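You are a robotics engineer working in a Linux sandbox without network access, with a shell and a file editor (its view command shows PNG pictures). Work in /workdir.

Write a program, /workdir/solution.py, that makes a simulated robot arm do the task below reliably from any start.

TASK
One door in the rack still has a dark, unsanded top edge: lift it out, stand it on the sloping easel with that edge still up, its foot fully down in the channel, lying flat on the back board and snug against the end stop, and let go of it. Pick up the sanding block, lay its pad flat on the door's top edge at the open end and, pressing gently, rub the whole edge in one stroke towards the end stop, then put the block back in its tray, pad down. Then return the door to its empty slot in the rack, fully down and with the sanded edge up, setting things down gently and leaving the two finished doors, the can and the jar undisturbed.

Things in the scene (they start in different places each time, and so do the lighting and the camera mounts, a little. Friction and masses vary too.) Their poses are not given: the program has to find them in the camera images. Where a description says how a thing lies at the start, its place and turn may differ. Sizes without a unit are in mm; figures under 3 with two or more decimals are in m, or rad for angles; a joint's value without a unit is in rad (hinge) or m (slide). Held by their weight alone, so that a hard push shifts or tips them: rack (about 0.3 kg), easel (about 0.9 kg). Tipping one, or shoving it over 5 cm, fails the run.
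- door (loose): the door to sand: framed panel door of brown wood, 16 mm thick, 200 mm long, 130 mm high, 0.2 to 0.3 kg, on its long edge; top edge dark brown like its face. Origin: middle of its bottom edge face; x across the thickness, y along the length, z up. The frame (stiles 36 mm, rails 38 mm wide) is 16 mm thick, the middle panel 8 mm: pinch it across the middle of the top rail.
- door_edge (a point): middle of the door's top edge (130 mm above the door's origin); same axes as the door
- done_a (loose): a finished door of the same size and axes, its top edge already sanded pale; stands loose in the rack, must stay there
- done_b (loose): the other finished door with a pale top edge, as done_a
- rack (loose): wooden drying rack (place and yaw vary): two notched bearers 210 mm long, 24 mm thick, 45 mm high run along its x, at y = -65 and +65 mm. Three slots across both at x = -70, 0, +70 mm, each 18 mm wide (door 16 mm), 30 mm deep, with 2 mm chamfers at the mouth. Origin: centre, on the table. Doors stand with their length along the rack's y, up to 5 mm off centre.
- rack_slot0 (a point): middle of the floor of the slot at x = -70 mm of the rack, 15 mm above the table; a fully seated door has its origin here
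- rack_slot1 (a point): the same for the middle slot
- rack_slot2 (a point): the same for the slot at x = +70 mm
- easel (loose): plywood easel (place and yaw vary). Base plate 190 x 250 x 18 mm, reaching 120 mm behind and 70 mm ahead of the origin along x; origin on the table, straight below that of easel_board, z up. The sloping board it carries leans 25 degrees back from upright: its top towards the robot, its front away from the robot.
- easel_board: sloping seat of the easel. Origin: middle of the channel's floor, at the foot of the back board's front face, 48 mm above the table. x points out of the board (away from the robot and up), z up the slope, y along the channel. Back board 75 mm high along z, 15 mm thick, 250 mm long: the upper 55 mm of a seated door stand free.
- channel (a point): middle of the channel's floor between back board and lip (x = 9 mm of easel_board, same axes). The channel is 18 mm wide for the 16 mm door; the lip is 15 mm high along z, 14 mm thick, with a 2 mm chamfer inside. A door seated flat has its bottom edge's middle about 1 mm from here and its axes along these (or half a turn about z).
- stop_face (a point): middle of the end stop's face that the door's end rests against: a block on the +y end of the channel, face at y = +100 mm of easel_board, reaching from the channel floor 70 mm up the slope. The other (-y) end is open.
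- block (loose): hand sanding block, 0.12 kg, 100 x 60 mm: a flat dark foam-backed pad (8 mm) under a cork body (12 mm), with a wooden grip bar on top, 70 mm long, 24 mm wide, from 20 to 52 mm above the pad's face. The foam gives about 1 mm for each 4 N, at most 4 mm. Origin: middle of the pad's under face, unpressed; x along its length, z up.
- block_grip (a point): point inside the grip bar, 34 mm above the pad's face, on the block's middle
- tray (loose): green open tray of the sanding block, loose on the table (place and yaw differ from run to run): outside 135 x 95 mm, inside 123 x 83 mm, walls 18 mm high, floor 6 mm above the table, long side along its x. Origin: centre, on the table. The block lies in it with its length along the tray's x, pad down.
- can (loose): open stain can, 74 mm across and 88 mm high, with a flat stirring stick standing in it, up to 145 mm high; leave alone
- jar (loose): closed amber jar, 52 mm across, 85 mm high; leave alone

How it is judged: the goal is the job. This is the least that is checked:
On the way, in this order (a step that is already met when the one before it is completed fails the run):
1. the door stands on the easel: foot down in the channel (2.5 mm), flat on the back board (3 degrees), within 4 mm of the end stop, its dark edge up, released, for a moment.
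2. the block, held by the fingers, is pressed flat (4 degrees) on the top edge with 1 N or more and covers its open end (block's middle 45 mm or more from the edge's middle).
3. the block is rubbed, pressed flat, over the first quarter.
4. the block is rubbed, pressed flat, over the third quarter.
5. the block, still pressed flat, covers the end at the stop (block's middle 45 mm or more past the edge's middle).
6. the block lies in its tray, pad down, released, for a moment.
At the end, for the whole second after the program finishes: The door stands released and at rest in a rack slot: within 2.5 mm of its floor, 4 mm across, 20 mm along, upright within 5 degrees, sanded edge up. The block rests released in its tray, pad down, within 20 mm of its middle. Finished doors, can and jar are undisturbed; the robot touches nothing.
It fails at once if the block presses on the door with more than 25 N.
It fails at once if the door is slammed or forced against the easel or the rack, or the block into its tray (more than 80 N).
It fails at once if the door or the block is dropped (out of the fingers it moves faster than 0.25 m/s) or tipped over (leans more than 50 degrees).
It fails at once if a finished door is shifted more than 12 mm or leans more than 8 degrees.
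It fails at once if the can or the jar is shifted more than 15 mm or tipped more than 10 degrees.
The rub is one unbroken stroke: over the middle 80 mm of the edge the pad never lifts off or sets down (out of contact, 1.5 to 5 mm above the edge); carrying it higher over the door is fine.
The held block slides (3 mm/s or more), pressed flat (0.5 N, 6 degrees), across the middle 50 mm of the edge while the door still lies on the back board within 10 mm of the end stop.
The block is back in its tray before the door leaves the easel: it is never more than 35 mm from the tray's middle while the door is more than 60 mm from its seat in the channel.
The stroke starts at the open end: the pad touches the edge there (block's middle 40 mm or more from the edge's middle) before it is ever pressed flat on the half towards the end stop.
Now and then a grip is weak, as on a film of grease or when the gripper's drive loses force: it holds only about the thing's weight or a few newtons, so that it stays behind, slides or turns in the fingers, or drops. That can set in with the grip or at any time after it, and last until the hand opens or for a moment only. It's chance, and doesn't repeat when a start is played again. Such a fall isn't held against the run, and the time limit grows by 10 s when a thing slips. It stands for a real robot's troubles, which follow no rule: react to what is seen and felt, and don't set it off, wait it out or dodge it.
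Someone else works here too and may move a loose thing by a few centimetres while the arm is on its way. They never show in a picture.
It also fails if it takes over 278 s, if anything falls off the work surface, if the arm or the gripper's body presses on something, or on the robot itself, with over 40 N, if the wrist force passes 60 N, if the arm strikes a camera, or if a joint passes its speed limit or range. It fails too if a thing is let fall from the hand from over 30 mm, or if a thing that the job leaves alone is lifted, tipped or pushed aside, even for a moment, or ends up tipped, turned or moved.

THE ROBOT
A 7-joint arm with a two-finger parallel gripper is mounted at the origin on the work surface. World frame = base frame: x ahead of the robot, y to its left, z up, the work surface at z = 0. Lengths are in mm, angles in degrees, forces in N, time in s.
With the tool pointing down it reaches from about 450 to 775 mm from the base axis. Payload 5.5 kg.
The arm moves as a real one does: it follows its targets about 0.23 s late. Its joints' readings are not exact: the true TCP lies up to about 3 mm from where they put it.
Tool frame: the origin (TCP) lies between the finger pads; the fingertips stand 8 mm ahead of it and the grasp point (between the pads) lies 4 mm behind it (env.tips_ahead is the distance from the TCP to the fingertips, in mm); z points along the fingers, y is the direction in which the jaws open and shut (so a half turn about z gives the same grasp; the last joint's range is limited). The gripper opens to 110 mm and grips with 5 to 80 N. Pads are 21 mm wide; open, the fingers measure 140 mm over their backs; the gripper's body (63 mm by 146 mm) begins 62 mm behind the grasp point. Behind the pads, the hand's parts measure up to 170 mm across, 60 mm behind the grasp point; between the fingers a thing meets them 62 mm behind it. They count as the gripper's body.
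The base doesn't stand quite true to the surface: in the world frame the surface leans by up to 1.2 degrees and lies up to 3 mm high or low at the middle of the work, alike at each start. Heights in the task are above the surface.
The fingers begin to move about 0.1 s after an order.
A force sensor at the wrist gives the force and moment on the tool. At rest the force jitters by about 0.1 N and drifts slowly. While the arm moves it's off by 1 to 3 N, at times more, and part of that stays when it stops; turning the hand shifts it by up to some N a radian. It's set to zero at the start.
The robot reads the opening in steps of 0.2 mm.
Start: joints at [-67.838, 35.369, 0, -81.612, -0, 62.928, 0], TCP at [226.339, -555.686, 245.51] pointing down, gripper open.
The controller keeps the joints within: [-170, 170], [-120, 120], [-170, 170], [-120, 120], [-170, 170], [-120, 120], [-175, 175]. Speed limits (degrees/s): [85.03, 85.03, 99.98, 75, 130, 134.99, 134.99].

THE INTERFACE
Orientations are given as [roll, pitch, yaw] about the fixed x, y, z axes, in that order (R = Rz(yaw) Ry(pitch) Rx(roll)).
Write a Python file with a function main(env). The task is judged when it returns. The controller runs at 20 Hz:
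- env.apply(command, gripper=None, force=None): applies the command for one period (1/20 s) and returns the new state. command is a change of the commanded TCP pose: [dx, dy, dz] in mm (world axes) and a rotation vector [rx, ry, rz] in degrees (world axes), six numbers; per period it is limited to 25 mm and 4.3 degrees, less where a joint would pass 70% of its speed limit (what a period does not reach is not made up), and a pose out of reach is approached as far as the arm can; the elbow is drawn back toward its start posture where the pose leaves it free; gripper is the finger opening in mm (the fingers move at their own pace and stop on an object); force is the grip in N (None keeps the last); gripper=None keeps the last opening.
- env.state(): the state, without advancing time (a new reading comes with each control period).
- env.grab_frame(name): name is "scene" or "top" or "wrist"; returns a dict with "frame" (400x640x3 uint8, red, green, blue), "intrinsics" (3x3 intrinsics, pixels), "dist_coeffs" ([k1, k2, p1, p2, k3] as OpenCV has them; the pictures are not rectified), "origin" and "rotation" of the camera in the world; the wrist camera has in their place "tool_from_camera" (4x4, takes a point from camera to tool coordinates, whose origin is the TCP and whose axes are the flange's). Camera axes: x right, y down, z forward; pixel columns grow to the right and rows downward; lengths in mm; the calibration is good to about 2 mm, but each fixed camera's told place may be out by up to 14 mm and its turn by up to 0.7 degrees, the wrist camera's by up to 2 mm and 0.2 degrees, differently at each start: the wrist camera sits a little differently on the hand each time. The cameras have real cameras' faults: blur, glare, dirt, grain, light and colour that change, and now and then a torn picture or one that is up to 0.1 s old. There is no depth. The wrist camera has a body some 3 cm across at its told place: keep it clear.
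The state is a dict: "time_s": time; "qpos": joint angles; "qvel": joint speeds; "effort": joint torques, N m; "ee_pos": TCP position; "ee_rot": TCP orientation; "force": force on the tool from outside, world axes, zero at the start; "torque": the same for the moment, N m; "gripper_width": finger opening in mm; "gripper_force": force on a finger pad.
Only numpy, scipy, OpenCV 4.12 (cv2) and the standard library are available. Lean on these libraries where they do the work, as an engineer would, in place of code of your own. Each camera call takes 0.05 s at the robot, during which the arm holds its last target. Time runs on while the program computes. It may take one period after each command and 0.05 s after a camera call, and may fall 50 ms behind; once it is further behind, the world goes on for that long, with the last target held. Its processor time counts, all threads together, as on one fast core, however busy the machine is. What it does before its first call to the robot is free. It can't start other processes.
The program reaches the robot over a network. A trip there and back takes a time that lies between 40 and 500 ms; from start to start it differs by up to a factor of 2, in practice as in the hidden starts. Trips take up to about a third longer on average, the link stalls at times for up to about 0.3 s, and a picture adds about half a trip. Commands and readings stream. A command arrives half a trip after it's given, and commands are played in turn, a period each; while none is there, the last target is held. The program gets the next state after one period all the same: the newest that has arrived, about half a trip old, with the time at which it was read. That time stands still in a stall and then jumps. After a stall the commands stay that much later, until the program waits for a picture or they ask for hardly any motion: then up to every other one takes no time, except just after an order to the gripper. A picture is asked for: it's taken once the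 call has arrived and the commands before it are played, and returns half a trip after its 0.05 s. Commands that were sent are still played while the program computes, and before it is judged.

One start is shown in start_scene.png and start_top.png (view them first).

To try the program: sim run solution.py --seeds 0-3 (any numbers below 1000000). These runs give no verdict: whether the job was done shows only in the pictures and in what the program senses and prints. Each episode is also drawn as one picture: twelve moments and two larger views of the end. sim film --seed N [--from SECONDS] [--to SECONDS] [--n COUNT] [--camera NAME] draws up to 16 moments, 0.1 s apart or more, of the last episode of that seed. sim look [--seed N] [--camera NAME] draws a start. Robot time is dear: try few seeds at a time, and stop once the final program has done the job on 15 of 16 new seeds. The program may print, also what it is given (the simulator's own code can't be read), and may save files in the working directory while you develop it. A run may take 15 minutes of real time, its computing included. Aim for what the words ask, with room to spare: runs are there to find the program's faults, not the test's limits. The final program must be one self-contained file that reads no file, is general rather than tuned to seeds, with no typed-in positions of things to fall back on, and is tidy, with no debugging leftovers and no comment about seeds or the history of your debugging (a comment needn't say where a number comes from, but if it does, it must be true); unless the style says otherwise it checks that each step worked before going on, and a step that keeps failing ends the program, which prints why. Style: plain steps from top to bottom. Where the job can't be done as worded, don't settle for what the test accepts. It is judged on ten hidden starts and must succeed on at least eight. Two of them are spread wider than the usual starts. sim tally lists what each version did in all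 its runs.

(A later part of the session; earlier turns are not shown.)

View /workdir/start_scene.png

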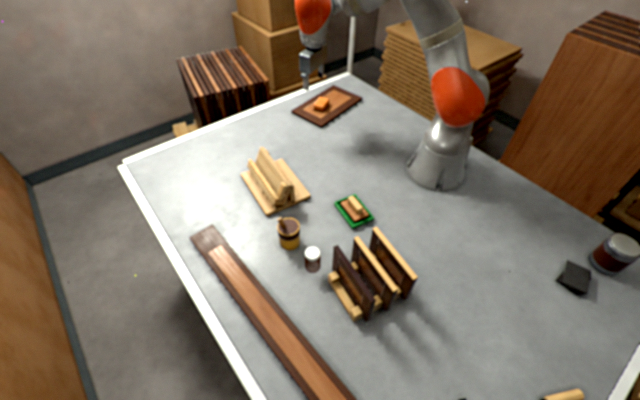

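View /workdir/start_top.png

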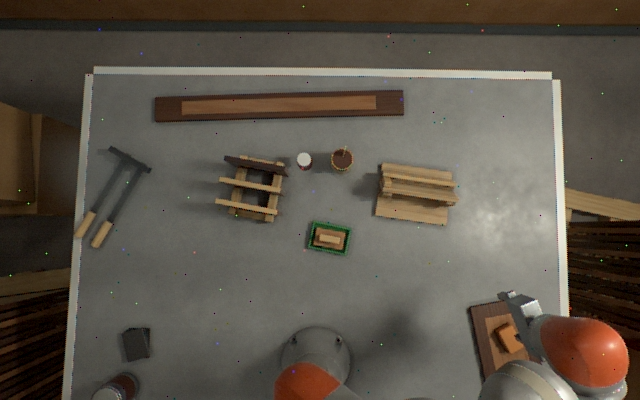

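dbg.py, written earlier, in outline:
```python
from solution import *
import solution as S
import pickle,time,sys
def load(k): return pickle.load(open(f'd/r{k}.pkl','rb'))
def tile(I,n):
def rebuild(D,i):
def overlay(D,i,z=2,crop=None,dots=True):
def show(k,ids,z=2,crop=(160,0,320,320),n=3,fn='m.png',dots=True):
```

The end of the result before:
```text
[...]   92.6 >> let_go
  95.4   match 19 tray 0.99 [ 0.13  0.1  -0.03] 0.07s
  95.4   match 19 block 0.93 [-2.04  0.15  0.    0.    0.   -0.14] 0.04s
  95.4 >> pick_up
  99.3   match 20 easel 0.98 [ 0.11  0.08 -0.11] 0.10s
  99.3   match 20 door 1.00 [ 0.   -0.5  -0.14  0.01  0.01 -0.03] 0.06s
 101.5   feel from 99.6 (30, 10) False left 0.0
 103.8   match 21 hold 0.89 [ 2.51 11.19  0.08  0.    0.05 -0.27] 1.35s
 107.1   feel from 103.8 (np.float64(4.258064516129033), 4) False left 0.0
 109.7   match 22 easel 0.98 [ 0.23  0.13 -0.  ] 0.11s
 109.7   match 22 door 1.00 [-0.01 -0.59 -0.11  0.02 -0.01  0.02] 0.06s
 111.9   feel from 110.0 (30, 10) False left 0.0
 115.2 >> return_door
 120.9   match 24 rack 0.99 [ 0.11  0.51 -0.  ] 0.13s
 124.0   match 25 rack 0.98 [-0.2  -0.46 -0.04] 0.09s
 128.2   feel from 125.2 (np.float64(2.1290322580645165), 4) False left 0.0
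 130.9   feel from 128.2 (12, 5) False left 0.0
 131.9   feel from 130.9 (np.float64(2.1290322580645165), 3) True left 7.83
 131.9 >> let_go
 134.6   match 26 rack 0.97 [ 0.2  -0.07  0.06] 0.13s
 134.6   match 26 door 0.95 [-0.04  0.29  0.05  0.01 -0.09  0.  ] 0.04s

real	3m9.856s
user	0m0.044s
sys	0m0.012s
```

```bash
cd /workdir; python3 -c "
from dbg import *
show(1,[3,6,13,15,16,18,19,20,22],n=3)
trace(2,70,81,5);print();trace(1,74,85,6);print()
trace(2,101.5,107,3);print();trace(2,129.5,132.5,2);print();trace(1,42.8,45,2)"
```

View /workdir/m.png

View /workdir/pics/film_5_0.png

```text
70.00 [0. 0. 0.] [0. 0. 0.] [0.13 0.23 1.04] [0.69 0.   0.01] 23.7 50.0
70.25 [-0.01  0.    0.53] [ 0.03 -0.01  0.55] [-0.17  0.12 -0.04] [ 0.72  0.04 -0.  ] 23.7 50.0
70.49 [-0.02  0.01  1.06] [0.01 0.02 1.03] [ 0.46  0.02 -1.76] [0.74 0.12 0.  ] 23.7 50.0
70.75 [ 0.   -0.   -0.18] [0.01 0.07 1.5 ] [ 0.67 -0.05 -3.68] [0.75 0.21 0.01] 23.7 50.0
70.99 [ 0.   -0.   -0.18] [-0.04  0.07  1.46] [ 0.7  -0.29 -3.52] [0.75 0.2  0.01] 23.7 50.0
71.25 [-0.07  0.03 -0.17] [0.03 0.03 0.99] [ 0.33 -0.04 -1.67] [0.74 0.12 0.01] 23.7 50.0
71.50 [-0.07  0.03 -0.08] [0.02 0.08 0.9 ] [ 0.41  0.02 -1.51] [0.74 0.14 0.01] 23.7 50.0
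71.75 [-0.07  0.03  0.02] [-0.03  0.07  0.92] [ 0.64 -0.04 -1.47] [ 0.74  0.2  -0.  ] 23.7 50.0
71.99 [-0.07  0.03  0.12] [-0.04  0.03  1.  ] [ 0.58  0.06 -1.77] [ 0.75  0.21 -0.01] 23.7 50.0
72.25 [-0.07  0.03  0.2 ] [-0.05  0.06  1.08] [ 0.74 -0.01 -2.16] [ 0.74  0.22 -0.  ] 23.7 50.0
72.50 [-0.07  0.03  0.27] [-0.03  0.09  1.17] [ 0.83  0.06 -2.44] [ 0.74  0.23 -0.01] 23.7 50.0
72.75 [2.66 0.02 0.32] [-0.02  0.11  1.21] [ 0.71  0.01 -2.69] [0.75 0.24 0.  ] 23.7 50.0
73.00 [7.2  0.02 0.36] [0.43 0.12 1.32] [-1.53  0.21 -2.42] [ 0.69 -0.2   0.01] 23.7 50.0
73.25 [11.75  0.02  0.39] [3.91 0.15 1.33] [-1.32  0.22 -2.99] [ 0.69 -0.2   0.01] 23.7 50.0
73.50 [16.29  0.02  0.41] [8.32 0.15 1.37] [-1.57  0.15 -3.03] [ 0.69 -0.21  0.  ] 23.7 50.0
73.75 [20.84  0.02  0.43] [12.85  0.15  1.41] [-0.92  0.17 -3.24] [ 0.69 -0.21 -0.  ] 23.7 50.0
74.00 [25.38  0.02  0.44] [17.37  0.14  1.42] [-1.24  0.37 -3.13] [ 0.69 -0.23  0.01] 23.7 50.0
74.25 [29.93  0.01  0.45] [21.95  0.12  1.46] [-1.92  0.17 -3.41] [ 0.7  -0.22  0.  ] 23.7 50.0
74.38 [34.48  0.01  0.45] [24.34  0.11  1.45] [-1.96 -0.08 -3.4 ] [ 0.69 -0.23  0.01] 23.7 50.0
74.74 [39.02  0.01  0.45] [30.37  0.15  1.48] [-1.32  0.25 -3.46] [ 0.7  -0.23  0.  ] 23.7 50.0
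74.99 [43.57  0.01  0.45] [33.62  0.13  1.45] [-1.56 -0.26 -3.4 ] [ 0.69 -0.23  0.01] 23.7 50.0
75.24 [48.11  0.01  0.45] [38.03  0.12  1.47] [-1.4  -0.18 -3.42] [ 0.7  -0.22  0.  ] 23.7 50.0
75.50 [52.66  0.    0.45] [42.63  0.14  1.43] [-1.43  0.32 -3.42] [ 0.7  -0.23  0.01] 23.7 50.0
75.75 [57.2   0.    0.45] [47.23  0.16  1.44] [-1.5  -0.13 -3.82] [ 0.69 -0.23  0.01] 23.7 50.0
76.00 [61.75  0.    0.44] [51.76  0.14  1.46] [-1.33  0.04 -3.42] [ 0.7  -0.23 -0.  ] 23.7 50.0
76.25 [66.29 -0.    0.43] [56.28  0.14  1.44] [-1.49  0.31 -3.29] [ 0.71 -0.23  0.  ] 23.7 50.0
76.50 [70.84 -0.    0.42] [60.86  0.12  1.45] [-1.38 -0.23 -3.49] [ 0.69 -0.23  0.  ] 23.7 50.0
76.74 [75.38 -0.    0.42] [65.28  0.15  1.43] [-1.75  0.12 -3.32] [ 0.7  -0.23  0.01] 23.7 50.0
77.00 [79.93 -0.01  0.41] [69.95  0.12  1.43] [-1.41  0.13 -3.46] [ 0.69 -0.23  0.  ] 23.7 50.0
77.25 [84.48 -0.01  0.4 ] [74.5   0.12  1.42] [-1.26 -0.1  -4.02] [ 0.69 -0.22  0.01] 23.7 50.0
77.50 [89.02 -0.01  0.39] [79.01  0.11  1.42] [-1.45  0.45 -3.51] [ 0.7  -0.21  0.01] 23.7 50.0
77.75 [93.57 -0.01  0.38] [83.6   0.13  1.42] [-1.55  0.53 -3.28] [ 0.69 -0.23  0.  ] 23.7 50.0
77.99 [98.11 -0.01  0.38] [87.96  0.11  1.4 ] [-1.49  0.09 -3.67] [ 0.69 -0.22  0.  ] 23.7 50.0
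78.25 [102.66  -0.02   0.37] [92.71  0.12  1.41] [-1.09  0.18 -3.37] [ 0.69 -0.22  0.01] 23.7 50.0
78.50 [107.2   -0.02   0.37] [97.23  0.07  1.4 ] [-1.71 -0.04 -3.63] [ 0.7  -0.22  0.01] 23.7 50.0
78.75 [111.75  -0.02   0.36] [101.77   0.11   1.39] [-1.08  0.01 -3.71] [ 0.7  -0.22  0.  ] 23.7 50.0
78.88 [116.29  -0.02   0.36] [104.03   0.08   1.39] [-1.34  0.32 -3.56] [ 0.7  -0.22  0.01] 23.7 50.0
79.25 [120.84  -0.02   0.35] [110.86   0.11   1.38] [-1.36  0.28 -3.55] [ 0.69 -0.21  0.  ] 23.7 50.0
79.46 [125.38  -0.02   0.36] [113.54   0.13   1.36] [-1.42  0.19 -3.44] [ 0.69 -0.22  0.01] 23.7 50.0
79.73 [129.93  -0.03   0.36] [117.98   0.1    1.37] [-1.44  0.06 -3.6 ] [ 0.69 -0.22 -0.  ] 23.7 50.0
80.00 [129.93  -0.03   0.36] [122.83   0.12   1.37] [-1.45  0.05 -3.24] [ 0.7  -0.22  0.01] 23.7 50.0
80.25 [129.93  -0.03   0.36] [127.34   0.1    1.37] [-1.54  0.11 -3.44] [ 0.7  -0.22  0.  ] 23.7 50.0
80.50 [129.93  -0.03 -11.3 ] [129.43   0.11   1.38] [-1.56  0.26 -3.44] [ 0.69 -0.22  0.  ] 23.7 50.0
80.75 [129.93  -0.03 -43.09] [129.83  -0.06  -0.36] [-0.12  0.09  2.17] [0.7  0.02 0.01] 23.7 50.0
81.00 [129.93  -0.03 -44.64] [129.89   0.08 -22.24] [-0.26  0.65  0.79] [0.69 0.   0.  ] 23.7 50.0

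74.01 [0. 0. 0.] [0. 0. 0.] [-0.16 -0.82 -0.37] [ 0.73  0.08 -0.01] 23.7 50.0
74.30 [ 0.01 -0.    0.6 ] [0.01 0.05 0.57] [-0.29 -1.12 -2.05] [ 0.76  0.12 -0.01] 23.7 50.0
74.61 [-0.01  0.   -0.46] [0.01 0.11 1.12] [-0.48 -1.17 -3.67] [ 0.76  0.18 -0.02] 23.7 50.0
74.91 [-0.01  0.   -0.46] [ 0.02 -0.    0.64] [-0.22 -1.17 -2.35] [ 0.77  0.15 -0.01] 23.7 50.0
75.20 [-0.05 -0.02 -0.39] [0.   0.05 0.48] [-0.22 -1.12 -1.84] [ 0.75  0.13 -0.01] 23.7 50.0
75.50 [-0.05 -0.02 -0.26] [0.02 0.03 0.5 ] [-0.14 -1.09 -1.81] [ 0.73  0.18 -0.01] 23.7 50.0
75.80 [-0.05 -0.02 -0.14] [-0.02  0.05  0.59] [-0.02 -1.05 -2.16] [ 0.74  0.2  -0.02] 23.7 50.0
76.09 [-0.04 -0.02 -0.04] [0.01 0.05 0.7 ] [-0.01 -1.12 -2.53] [ 0.73  0.22 -0.01] 23.7 50.0
76.41 [-0.04 -0.02  0.05] [0.01 0.04 0.82] [-0.08 -1.06 -2.81] [ 0.75  0.22 -0.01] 23.7 50.0
76.70 [ 2.69 -0.02  0.04] [-0.01  0.03  0.91] [-0.1  -1.12 -3.  ] [ 0.75  0.23 -0.  ] 23.7 50.0
77.01 [ 8.14 -0.02 -0.04] [0.5  0.07 0.96] [-1.62 -0.86 -3.31] [ 0.7  -0.08 -0.  ] 23.7 50.0
77.30 [13.59 -0.02 -0.15] [4.69 0.09 0.87] [-1.58 -1.07 -3.25] [ 0.7  -0.07  0.  ] 23.7 50.0
77.60 [19.05 -0.01 -0.26] [10.06  0.13  0.76] [-2.16 -1.19 -3.43] [ 0.71 -0.07 -0.01] 23.7 50.0
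77.89 [24.5  -0.01 -0.37] [15.31  0.07  0.68] [-1.44 -1.06 -3.42] [ 0.71 -0.09 -0.  ] 23.7 50.0
78.19 [29.95 -0.01 -0.49] [20.77  0.12  0.55] [-1.72 -1.15 -3.38] [ 0.71 -0.08  0.  ] 23.7 50.0
78.51 [35.41 -0.01 -0.6 ] [26.56  0.11  0.42] [-1.83 -0.74 -4.01] [ 0.7  -0.08 -0.01] 23.7 50.0
78.80 [40.86 -0.01 -0.74] [31.84  0.13  0.31] [-1.68 -0.97 -3.63] [ 0.71 -0.09 -0.  ] 23.7 50.0
79.10 [46.31 -0.01 -0.87] [37.3   0.13  0.2 ] [-1.9  -0.72 -3.61] [ 0.7  -0.09  0.  ] 23.7 50.0
79.41 [51.77 -0.01 -1.  ] [42.88  0.14  0.06] [-1.52 -1.1  -3.98] [ 0.7  -0.09  0.  ] 23.7 50.0
79.70 [57.22 -0.01 -1.15] [48.21  0.13 -0.07] [-1.83 -0.16 -4.05] [ 0.71 -0.1   0.  ] 23.7 50.0
80.00 [62.67 -0.01 -1.3 ] [53.67  0.1  -0.19] [-1.73 -0.86 -4.1 ] [ 0.71 -0.09 -0.01] 23.7 50.0
80.30 [68.12 -0.   -1.44] [59.12  0.12 -0.33] [-1.62 -0.93 -3.9 ] [ 0.71 -0.09 -0.  ] 23.7 50.0
80.61 [73.58 -0.   -1.57] [64.75  0.16 -0.49] [-2.17 -0.7  -4.03] [ 0.71 -0.09  0.  ] 23.7 50.0
80.90 [79.03 -0.   -1.72] [70.07  0.14 -0.6 ] [-1.63 -0.96 -3.71] [ 0.71 -0.09  0.  ] 23.7 50.0
81.20 [84.48 -0.   -1.85] [75.47  0.13 -0.77] [-2.13 -1.09 -4.28] [ 0.71 -0.09 -0.  ] 23.7 50.0
81.49 [89.94 -0.   -1.99] [80.78  0.15 -0.9 ] [-1.61 -0.94 -3.84] [ 0.71 -0.09 -0.01] 23.7 50.0
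81.81 [95.39  0.   -2.13] [86.53  0.12 -1.03] [-1.64 -0.59 -3.8 ] [ 0.71 -0.09 -0.01] 23.7 50.0
82.10 [100.84   0.    -2.27] [91.83  0.14 -1.19] [-1.66 -0.97 -3.7 ] [ 0.71 -0.09 -0.  ] 23.7 50.0
82.40 [106.29   0.    -2.41] [97.28  0.16 -1.33] [-2.   -0.82 -3.81] [ 0.71 -0.1  -0.01] 23.7 50.0
82.71 [111.75   0.    -2.55] [102.93   0.15  -1.46] [-1.63 -0.65 -4.1 ] [ 0.72 -0.09 -0.  ] 23.7 50.0
83.00 [117.2    0.01  -2.7 ] [108.19   0.13  -1.59] [-1.77 -0.78 -3.53] [ 0.71 -0.1  -0.01] 23.7 50.0
83.30 [122.65   0.01  -2.84] [113.65   0.16  -1.75] [-1.5  -0.72 -3.56] [ 0.71 -0.1   0.  ] 23.7 50.0
83.60 [128.1    0.01  -2.96] [119.16   0.12  -1.87] [-1.45 -0.88 -3.81] [ 0.71 -0.07 -0.01] 23.7 50.0
83.91 [129.92   0.01  -2.99] [124.74   0.12  -2.  ] [-1.68 -1.3  -3.66] [ 0.7  -0.09 -0.01] 23.7 50.0
84.20 [129.92   0.01  -2.98] [129.03   0.13  -2.08] [-1.17 -0.89 -3.22] [ 0.71 -0.09 -0.  ] 23.7 50.0
84.51 [129.92   0.01 -21.73] [129.72   0.12  -2.09] [-1.35 -0.96 -3.1 ] [ 0.7 -0.1 -0. ] 23.7 50.0
84.80 [129.92   0.01 -47.96] [129.98  -0.06  -9.21] [-0.04 -0.79  1.62] [ 0.71  0.06 -0.01] 23.7 50.0

101.53 [0. 0. 0.] [0. 0. 0.] [-0.14  0.87 -0.09] [0.58 0.01 0.  ] 43.9 0.0
101.67 [0. 0. 0.] [-0.    0.04  0.19] [ 0.07  1.15 -0.1 ] [0.58 0.01 0.01] 43.9 0.0
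101.82 [0. 0. 0.] [-0.04  0.06  0.25] [ 0.03  0.93 -0.13] [0.58 0.01 0.01] 43.5 0.0
101.97 [0. 0. 0.] [-0.04  0.1   0.27] [0.09 1.53 0.18] [0.43 0.02 0.12] 15.9 50.0
102.12 [0. 0. 0.] [-0.02  0.11  0.27] [ 0.12  1.54 -0.21] [0.42 0.02 0.12] 15.9 38.5
102.28 [-0.1   0.   -0.34] [-0.02  0.09  0.26] [ 0.19  1.4  -0.32] [0.46 0.03 0.12] 15.9 21.0
102.42 [-1.25  0.   -4.17] [0.   0.07 0.29] [ 0.15  1.46 -0.44] [0.45 0.03 0.12] 15.9 21.0
102.58 [-2.62  0.   -8.74] [-0.06  0.08  0.07] [0.   2.11 1.97] [0.34 0.06 0.12] 15.9 21.0
102.72 [ -3.   0. -10.] [-0.64  0.08 -1.95] [0.66 1.75 1.93] [0.38 0.08 0.12] 15.9 21.0
102.86 [ -3.   0. -10.] [-1.61  0.07 -5.17] [0.44 1.42 1.26] [0.41 0.08 0.13] 15.9 21.0
103.03 [ -3.   0. -10.] [-2.57  0.09 -8.25] [0.52 1.05 1.54] [0.43 0.07 0.12] 15.9 21.0
103.17 [ -3.   0. -10.] [-2.87  0.09 -9.25] [0.17 1.53 1.66] [0.39 0.06 0.12] 15.9 21.0
103.32 [ -3.   0. -10.] [-2.96  0.12 -9.56] [0.27 1.9  1.64] [0.32 0.04 0.12] 15.9 21.0
104.11 [-2.94  0.   -9.8 ] [-3.01  0.15 -9.71] [0.3  1.87 1.8 ] [0.32 0.06 0.12] 15.9 21.0
104.26 [-2.76  0.   -9.2 ] [-3.02  0.14 -9.71] [0.22 1.88 1.66] [0.32 0.06 0.11] 15.9 21.0
104.39 [-2.58  0.   -8.6 ] [-2.98  0.12 -9.66] [ 0.19  1.12 -1.64] [0.48 0.05 0.12] 15.9 21.0
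104.56 [-2.4  0.  -8. ] [-2.93  0.13 -9.26] [-0.43  1.18 -1.74] [ 0.49 -0.05  0.12] 15.9 21.0
104.71 [-2.22  0.   -7.4 ] [-2.82  0.11 -8.75] [-0.44  0.78 -1.91] [ 0.49 -0.06  0.12] 15.9 21.0
104.86 [-2.04  0.   -6.8 ] [-2.63  0.15 -8.2 ] [-0.41  1.03 -1.61] [ 0.49 -0.06  0.12] 15.9 21.0
105.01 [-1.86  0.   -6.2 ] [-2.43  0.15 -7.61] [-0.6   0.92 -1.64] [ 0.49 -0.07  0.12] 15.9 21.0
105.16 [-1.68  0.   -5.6 ] [-2.27  0.15 -6.99] [-0.54  1.06 -1.73] [ 0.49 -0.06  0.12] 15.9 21.0
105.30 [-1.5  0.  -5. ] [-2.09  0.15 -6.44] [-0.54  1.14 -1.76] [ 0.5  -0.06  0.12] 15.9 21.0
105.46 [-1.32  0.   -4.4 ] [-1.89  0.12 -5.78] [-0.58  1.06 -1.63] [ 0.5  -0.07  0.12] 15.9 21.0
105.61 [-1.14  0.   -3.8 ] [-1.71  0.14 -5.19] [-0.53  1.24 -1.84] [ 0.5  -0.07  0.13] 15.9 21.0
105.76 [-0.96  0.   -3.2 ] [-1.52  0.15 -4.6 ] [-0.28  1.02 -1.72] [ 0.5  -0.06  0.12] 15.9 21.0
105.91 [-0.78  0.   -2.6 ] [-1.36  0.1  -3.98] [-0.44  1.24 -1.58] [ 0.5  -0.06  0.12] 15.9 21.0
106.06 [-0.6  0.  -2. ] [-1.22  0.12 -3.39] [-0.36  0.92 -1.8 ] [ 0.5  -0.06  0.13] 15.9 21.0
106.21 [-0.42  0.   -1.4 ] [-0.99  0.11 -2.8 ] [-0.28  0.9  -1.94] [ 0.51 -0.05  0.13] 15.9 21.0
106.36 [-0.24  0.   -0.8 ] [-0.81  0.12 -2.18] [-0.35  1.12 -1.99] [ 0.51 -0.06  0.13] 15.9 21.0
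106.51 [-0.06  0.   -0.2 ] [-0.62  0.11 -1.58] [-0.36  1.22 -1.96] [ 0.52 -0.06  0.13] 15.9 21.0
106.66 [0. 0. 0.] [-0.47  0.1  -0.97] [-0.33  0.84 -1.92] [ 0.51 -0.06  0.13] 15.9 21.0
106.81 [0. 0. 0.] [-0.27  0.13 -0.39] [-0.45  1.11 -1.95] [ 0.51 -0.05  0.13] 15.9 21.0
106.95 [0. 0. 0.] [-0.17  0.13  0.  ] [-0.44  1.07 -1.9 ] [ 0.52 -0.06  0.13] 15.9 21.0

129.50 [0. 0. 0.] [0. 0. 0.] [1.95 0.42 2.21] [-0.    0.06  0.02] 15.9 50.0
129.60 [-0.    0.    1.19] [-0.04 -0.    1.17] [1.79 0.72 2.34] [-0.01  0.06  0.02] 15.9 50.0
129.70 [-0.   -0.    2.38] [-0.05 -0.02  2.36] [2.03 0.68 2.2 ] [-0.    0.06  0.02] 15.9 50.0
129.80 [-0.    0.    3.57] [-0.04 -0.01  3.54] [1.96 0.29 2.43] [-0.01  0.06  0.01] 15.9 50.0
129.88 [-0.   -0.    4.76] [-0.02 -0.02  4.55] [2.4  0.37 2.39] [-0.01  0.07  0.02] 15.9 50.0
130.00 [-0.   -0.    5.95] [-0.03  0.02  5.95] [2.47 0.7  2.53] [-0.    0.06  0.02] 15.9 50.0
130.09 [-0.   -0.    7.14] [-0.01  0.01  7.05] [2.23 0.85 2.56] [-0.    0.06  0.02] 15.9 50.0
130.20 [-0.   -0.    8.33] [-0.02 -0.01  8.32] [2.17 1.08 2.17] [-0.01  0.06  0.02] 15.9 50.0
130.30 [-0.   -0.    9.52] [-0.04  0.01  9.51] [2.43 0.74 2.59] [-0.01  0.07  0.02] 15.9 50.0
130.40 [-0.   -0.   10.12] [-0.02 -0.01 10.7 ] [2.38 0.97 2.68] [-0.01  0.06  0.02] 15.9 50.0
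130.50 [-0.   -0.   10.12] [-0.04 -0.03 11.89] [2.18 1.08 2.39] [-0.02  0.06  0.02] 15.9 50.0
130.60 [-0.   -0.   10.12] [ 0.    0.01 13.09] [2.44 0.67 2.48] [-0.01  0.06  0.02] 15.9 50.0
130.70 [-0.   -0.   10.12] [-0.03 -0.   13.99] [2.48 0.83 2.73] [-0.    0.06  0.02] 15.9 50.0
130.79 [-0.   -0.   10.12] [-0.04  0.01 14.5 ] [2.27 0.59 2.46] [-0.01  0.06  0.02] 15.9 50.0
130.90 [-0.   -0.   10.12] [-0.04  0.02 14.74] [2.23 0.56 2.28] [-0.    0.06  0.02] 15.9 50.0
131.00 [-0.   -0.   10.22] [-0.04 -0.02 14.81] [2.19 0.79 1.5 ] [-0.01  0.06  0.03] 15.9 50.0
131.10 [-0.    0.   10.43] [-0.05 -0.03 14.86] [2.39 0.72 1.09] [-0.01  0.05  0.02] 15.9 50.0
131.20 [-0.   -0.   10.65] [-0.06 -0.04 14.87] [2.45 0.57 1.11] [-0.01  0.06  0.02] 15.9 50.0
131.29 [-0.   -0.   10.86] [-0.03 -0.05 14.94] [2.36 0.56 0.98] [-0.    0.06  0.03] 15.9 50.0
131.40 [-0.   -0.   11.07] [-0.05 -0.04 15.03] [ 3.15  0.81 -3.06] [-0.07  0.22  0.03] 15.9 50.0
131.49 [-0.    0.   10.29] [-0.07 -0.13 15.06] [ 3.8   1.24 -6.58] [-0.17  0.35  0.02] 15.9 50.0
131.58 [-0.    0.   10.29] [-0.07 -0.1  15.2 ] [ 3.25  1.37 -6.73] [-0.21  0.28  0.02] 15.9 50.0
131.70 [-0.    0.   10.29] [-0.12 -0.14 15.42] [ 2.69  1.35 -6.7 ] [-0.22  0.2   0.02] 15.9 50.0
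131.79 [-0.    0.   10.29] [-0.1  -0.03 15.41] [1.68 0.95 0.59] [-0.1  -0.    0.03] 15.9 50.0
131.90 [-0.    0.   10.29] [-0.02 -0.01 15.31] [2.05 0.66 2.38] [-0.01  0.06  0.02] 15.9 50.0
131.99 [-0.    0.   10.29] [-0.01 -0.01 15.2 ] [1.99 0.51 2.32] [-0.    0.06  0.02] 15.9 50.0
132.10 [-0.    0.   10.29] [-0.04 -0.02 15.13] [2.05 0.65 2.36] [-0.01  0.06  0.02] 15.9 50.0
132.20 [-0.    0.   10.29] [-0.05 -0.   15.1 ] [2.09 0.56 2.43] [-0.01  0.06  0.02] 15.9 50.0
132.29 [-0.    0.   10.29] [-0.06 -0.01 15.09] [2.43 1.1  0.07] [-0.05  0.1   0.02] 16.4 0.0
132.40 [-0.    0.   10.29] [-0.12 -0.03 15.02] [ 2.02  0.73 -0.11] [-0.01  0.06  0.02] 39.2 0.0
132.50 [-0.    0.   10.29] [-0.09 -0.05 15.02] [ 2.04  0.67 -0.12] [-0.01  0.06  0.03] 43.5 0.0

42.84 [0. 0. 0.] [0. 0. 0.] [-0.31 -1.62  2.04] [ 0.88  0.01 -0.  ] 15.9 50.0
42.95 [-0.    0.    1.18] [0.   0.   1.19] [-0.13 -1.73  1.99] [ 0.87  0.02 -0.  ] 15.9 50.0
43.04 [-0.    0.    1.76] [-0.03  0.01  2.22] [-0.31 -1.53  1.93] [ 0.88  0.02 -0.  ] 15.9 50.0
43.14 [-0.    0.    1.76] [-0.04  0.01  3.4 ] [-0.09 -1.84  1.87] [ 0.88  0.02 -0.  ] 15.9 50.0
43.23 [-0.    0.    1.76] [0.01 0.02 4.48] [-0.03 -1.95  1.99] [ 0.88  0.01 -0.01] 15.9 50.0
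43.34 [-0.    0.    1.76] [-0.01  0.05  5.72] [-0.07 -1.86  1.95] [ 0.88  0.02 -0.01] 15.9 50.0
43.44 [-0.    0.    1.76] [-0.01 -0.02  6.69] [ 0.   -1.77  2.11] [ 0.88  0.01 -0.  ] 15.9 50.0
43.55 [-0.    0.    1.76] [-0.05  0.04  7.21] [-0.02 -1.78  2.1 ] [ 0.87  0.01 -0.  ] 15.9 50.0
43.65 [-0.    0.    1.86] [-0.01  0.02  7.46] [-0.17 -1.45  2.1 ] [ 0.88  0.01 -0.  ] 15.9 50.0
43.74 [-0.   -0.    2.06] [-0.04  0.01  7.56] [-0.45 -1.74  1.25] [ 0.9   0.01 -0.01] 15.9 50.0
43.85 [ 0.   -0.    2.26] [-0.02  0.03  7.61] [-0.55 -1.58  0.77] [ 0.92  0.01 -0.01] 15.9 50.0
43.93 [0.   0.   2.46] [-0.07  0.03  7.61] [-0.7  -1.76  0.55] [ 0.92  0.01 -0.02] 15.9 50.0
44.04 [-0.   -0.    2.66] [-0.14  0.03  7.63] [-0.7  -1.87 -0.15] [ 0.93  0.02 -0.02] 15.9 50.0
44.15 [-0.    0.    2.86] [-0.12  0.05  7.75] [-1.31 -1.91 -1.8 ] [ 0.97  0.01 -0.03] 15.9 50.0
44.24 [0.   0.   1.95] [-0.19  0.1   7.85] [-2.06 -2.19 -4.24] [ 1.03 -0.01 -0.05] 15.9 50.0
44.35 [0.   0.   1.95] [-0.24  0.11  8.  ] [-1.96 -2.2  -6.78] [ 1.    0.11 -0.01] 15.9 50.0
44.43 [0.   0.   1.95] [-0.18  0.22  8.09] [ -1.01  -2.02 -10.32] [0.94 0.29 0.04] 15.9 50.0
44.54 [0.   0.   1.95] [-0.23  0.34  8.21] [ -0.38  -1.5  -13.22] [0.79 0.41 0.08] 15.9 50.0
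44.64 [0.   0.   1.95] [-0.18  0.36  8.14] [-0.59 -0.39 -3.3 ] [0.5  0.33 0.08] 15.9 50.0
44.74 [0.   0.   1.95] [-0.05  0.2   8.03] [-0.03 -0.91 -0.16] [0.64 0.28 0.06] 15.9 50.0
44.84 [0.   0.   1.21] [0.01 0.1  7.91] [-0.02 -1.19  1.06] [0.76 0.19 0.02] 15.9 50.0
44.94 [ 0.52 -0.    0.95] [0.01 0.07 7.87] [ 0.03 -1.25  1.48] [0.76 0.17 0.04] 15.9 50.0
```

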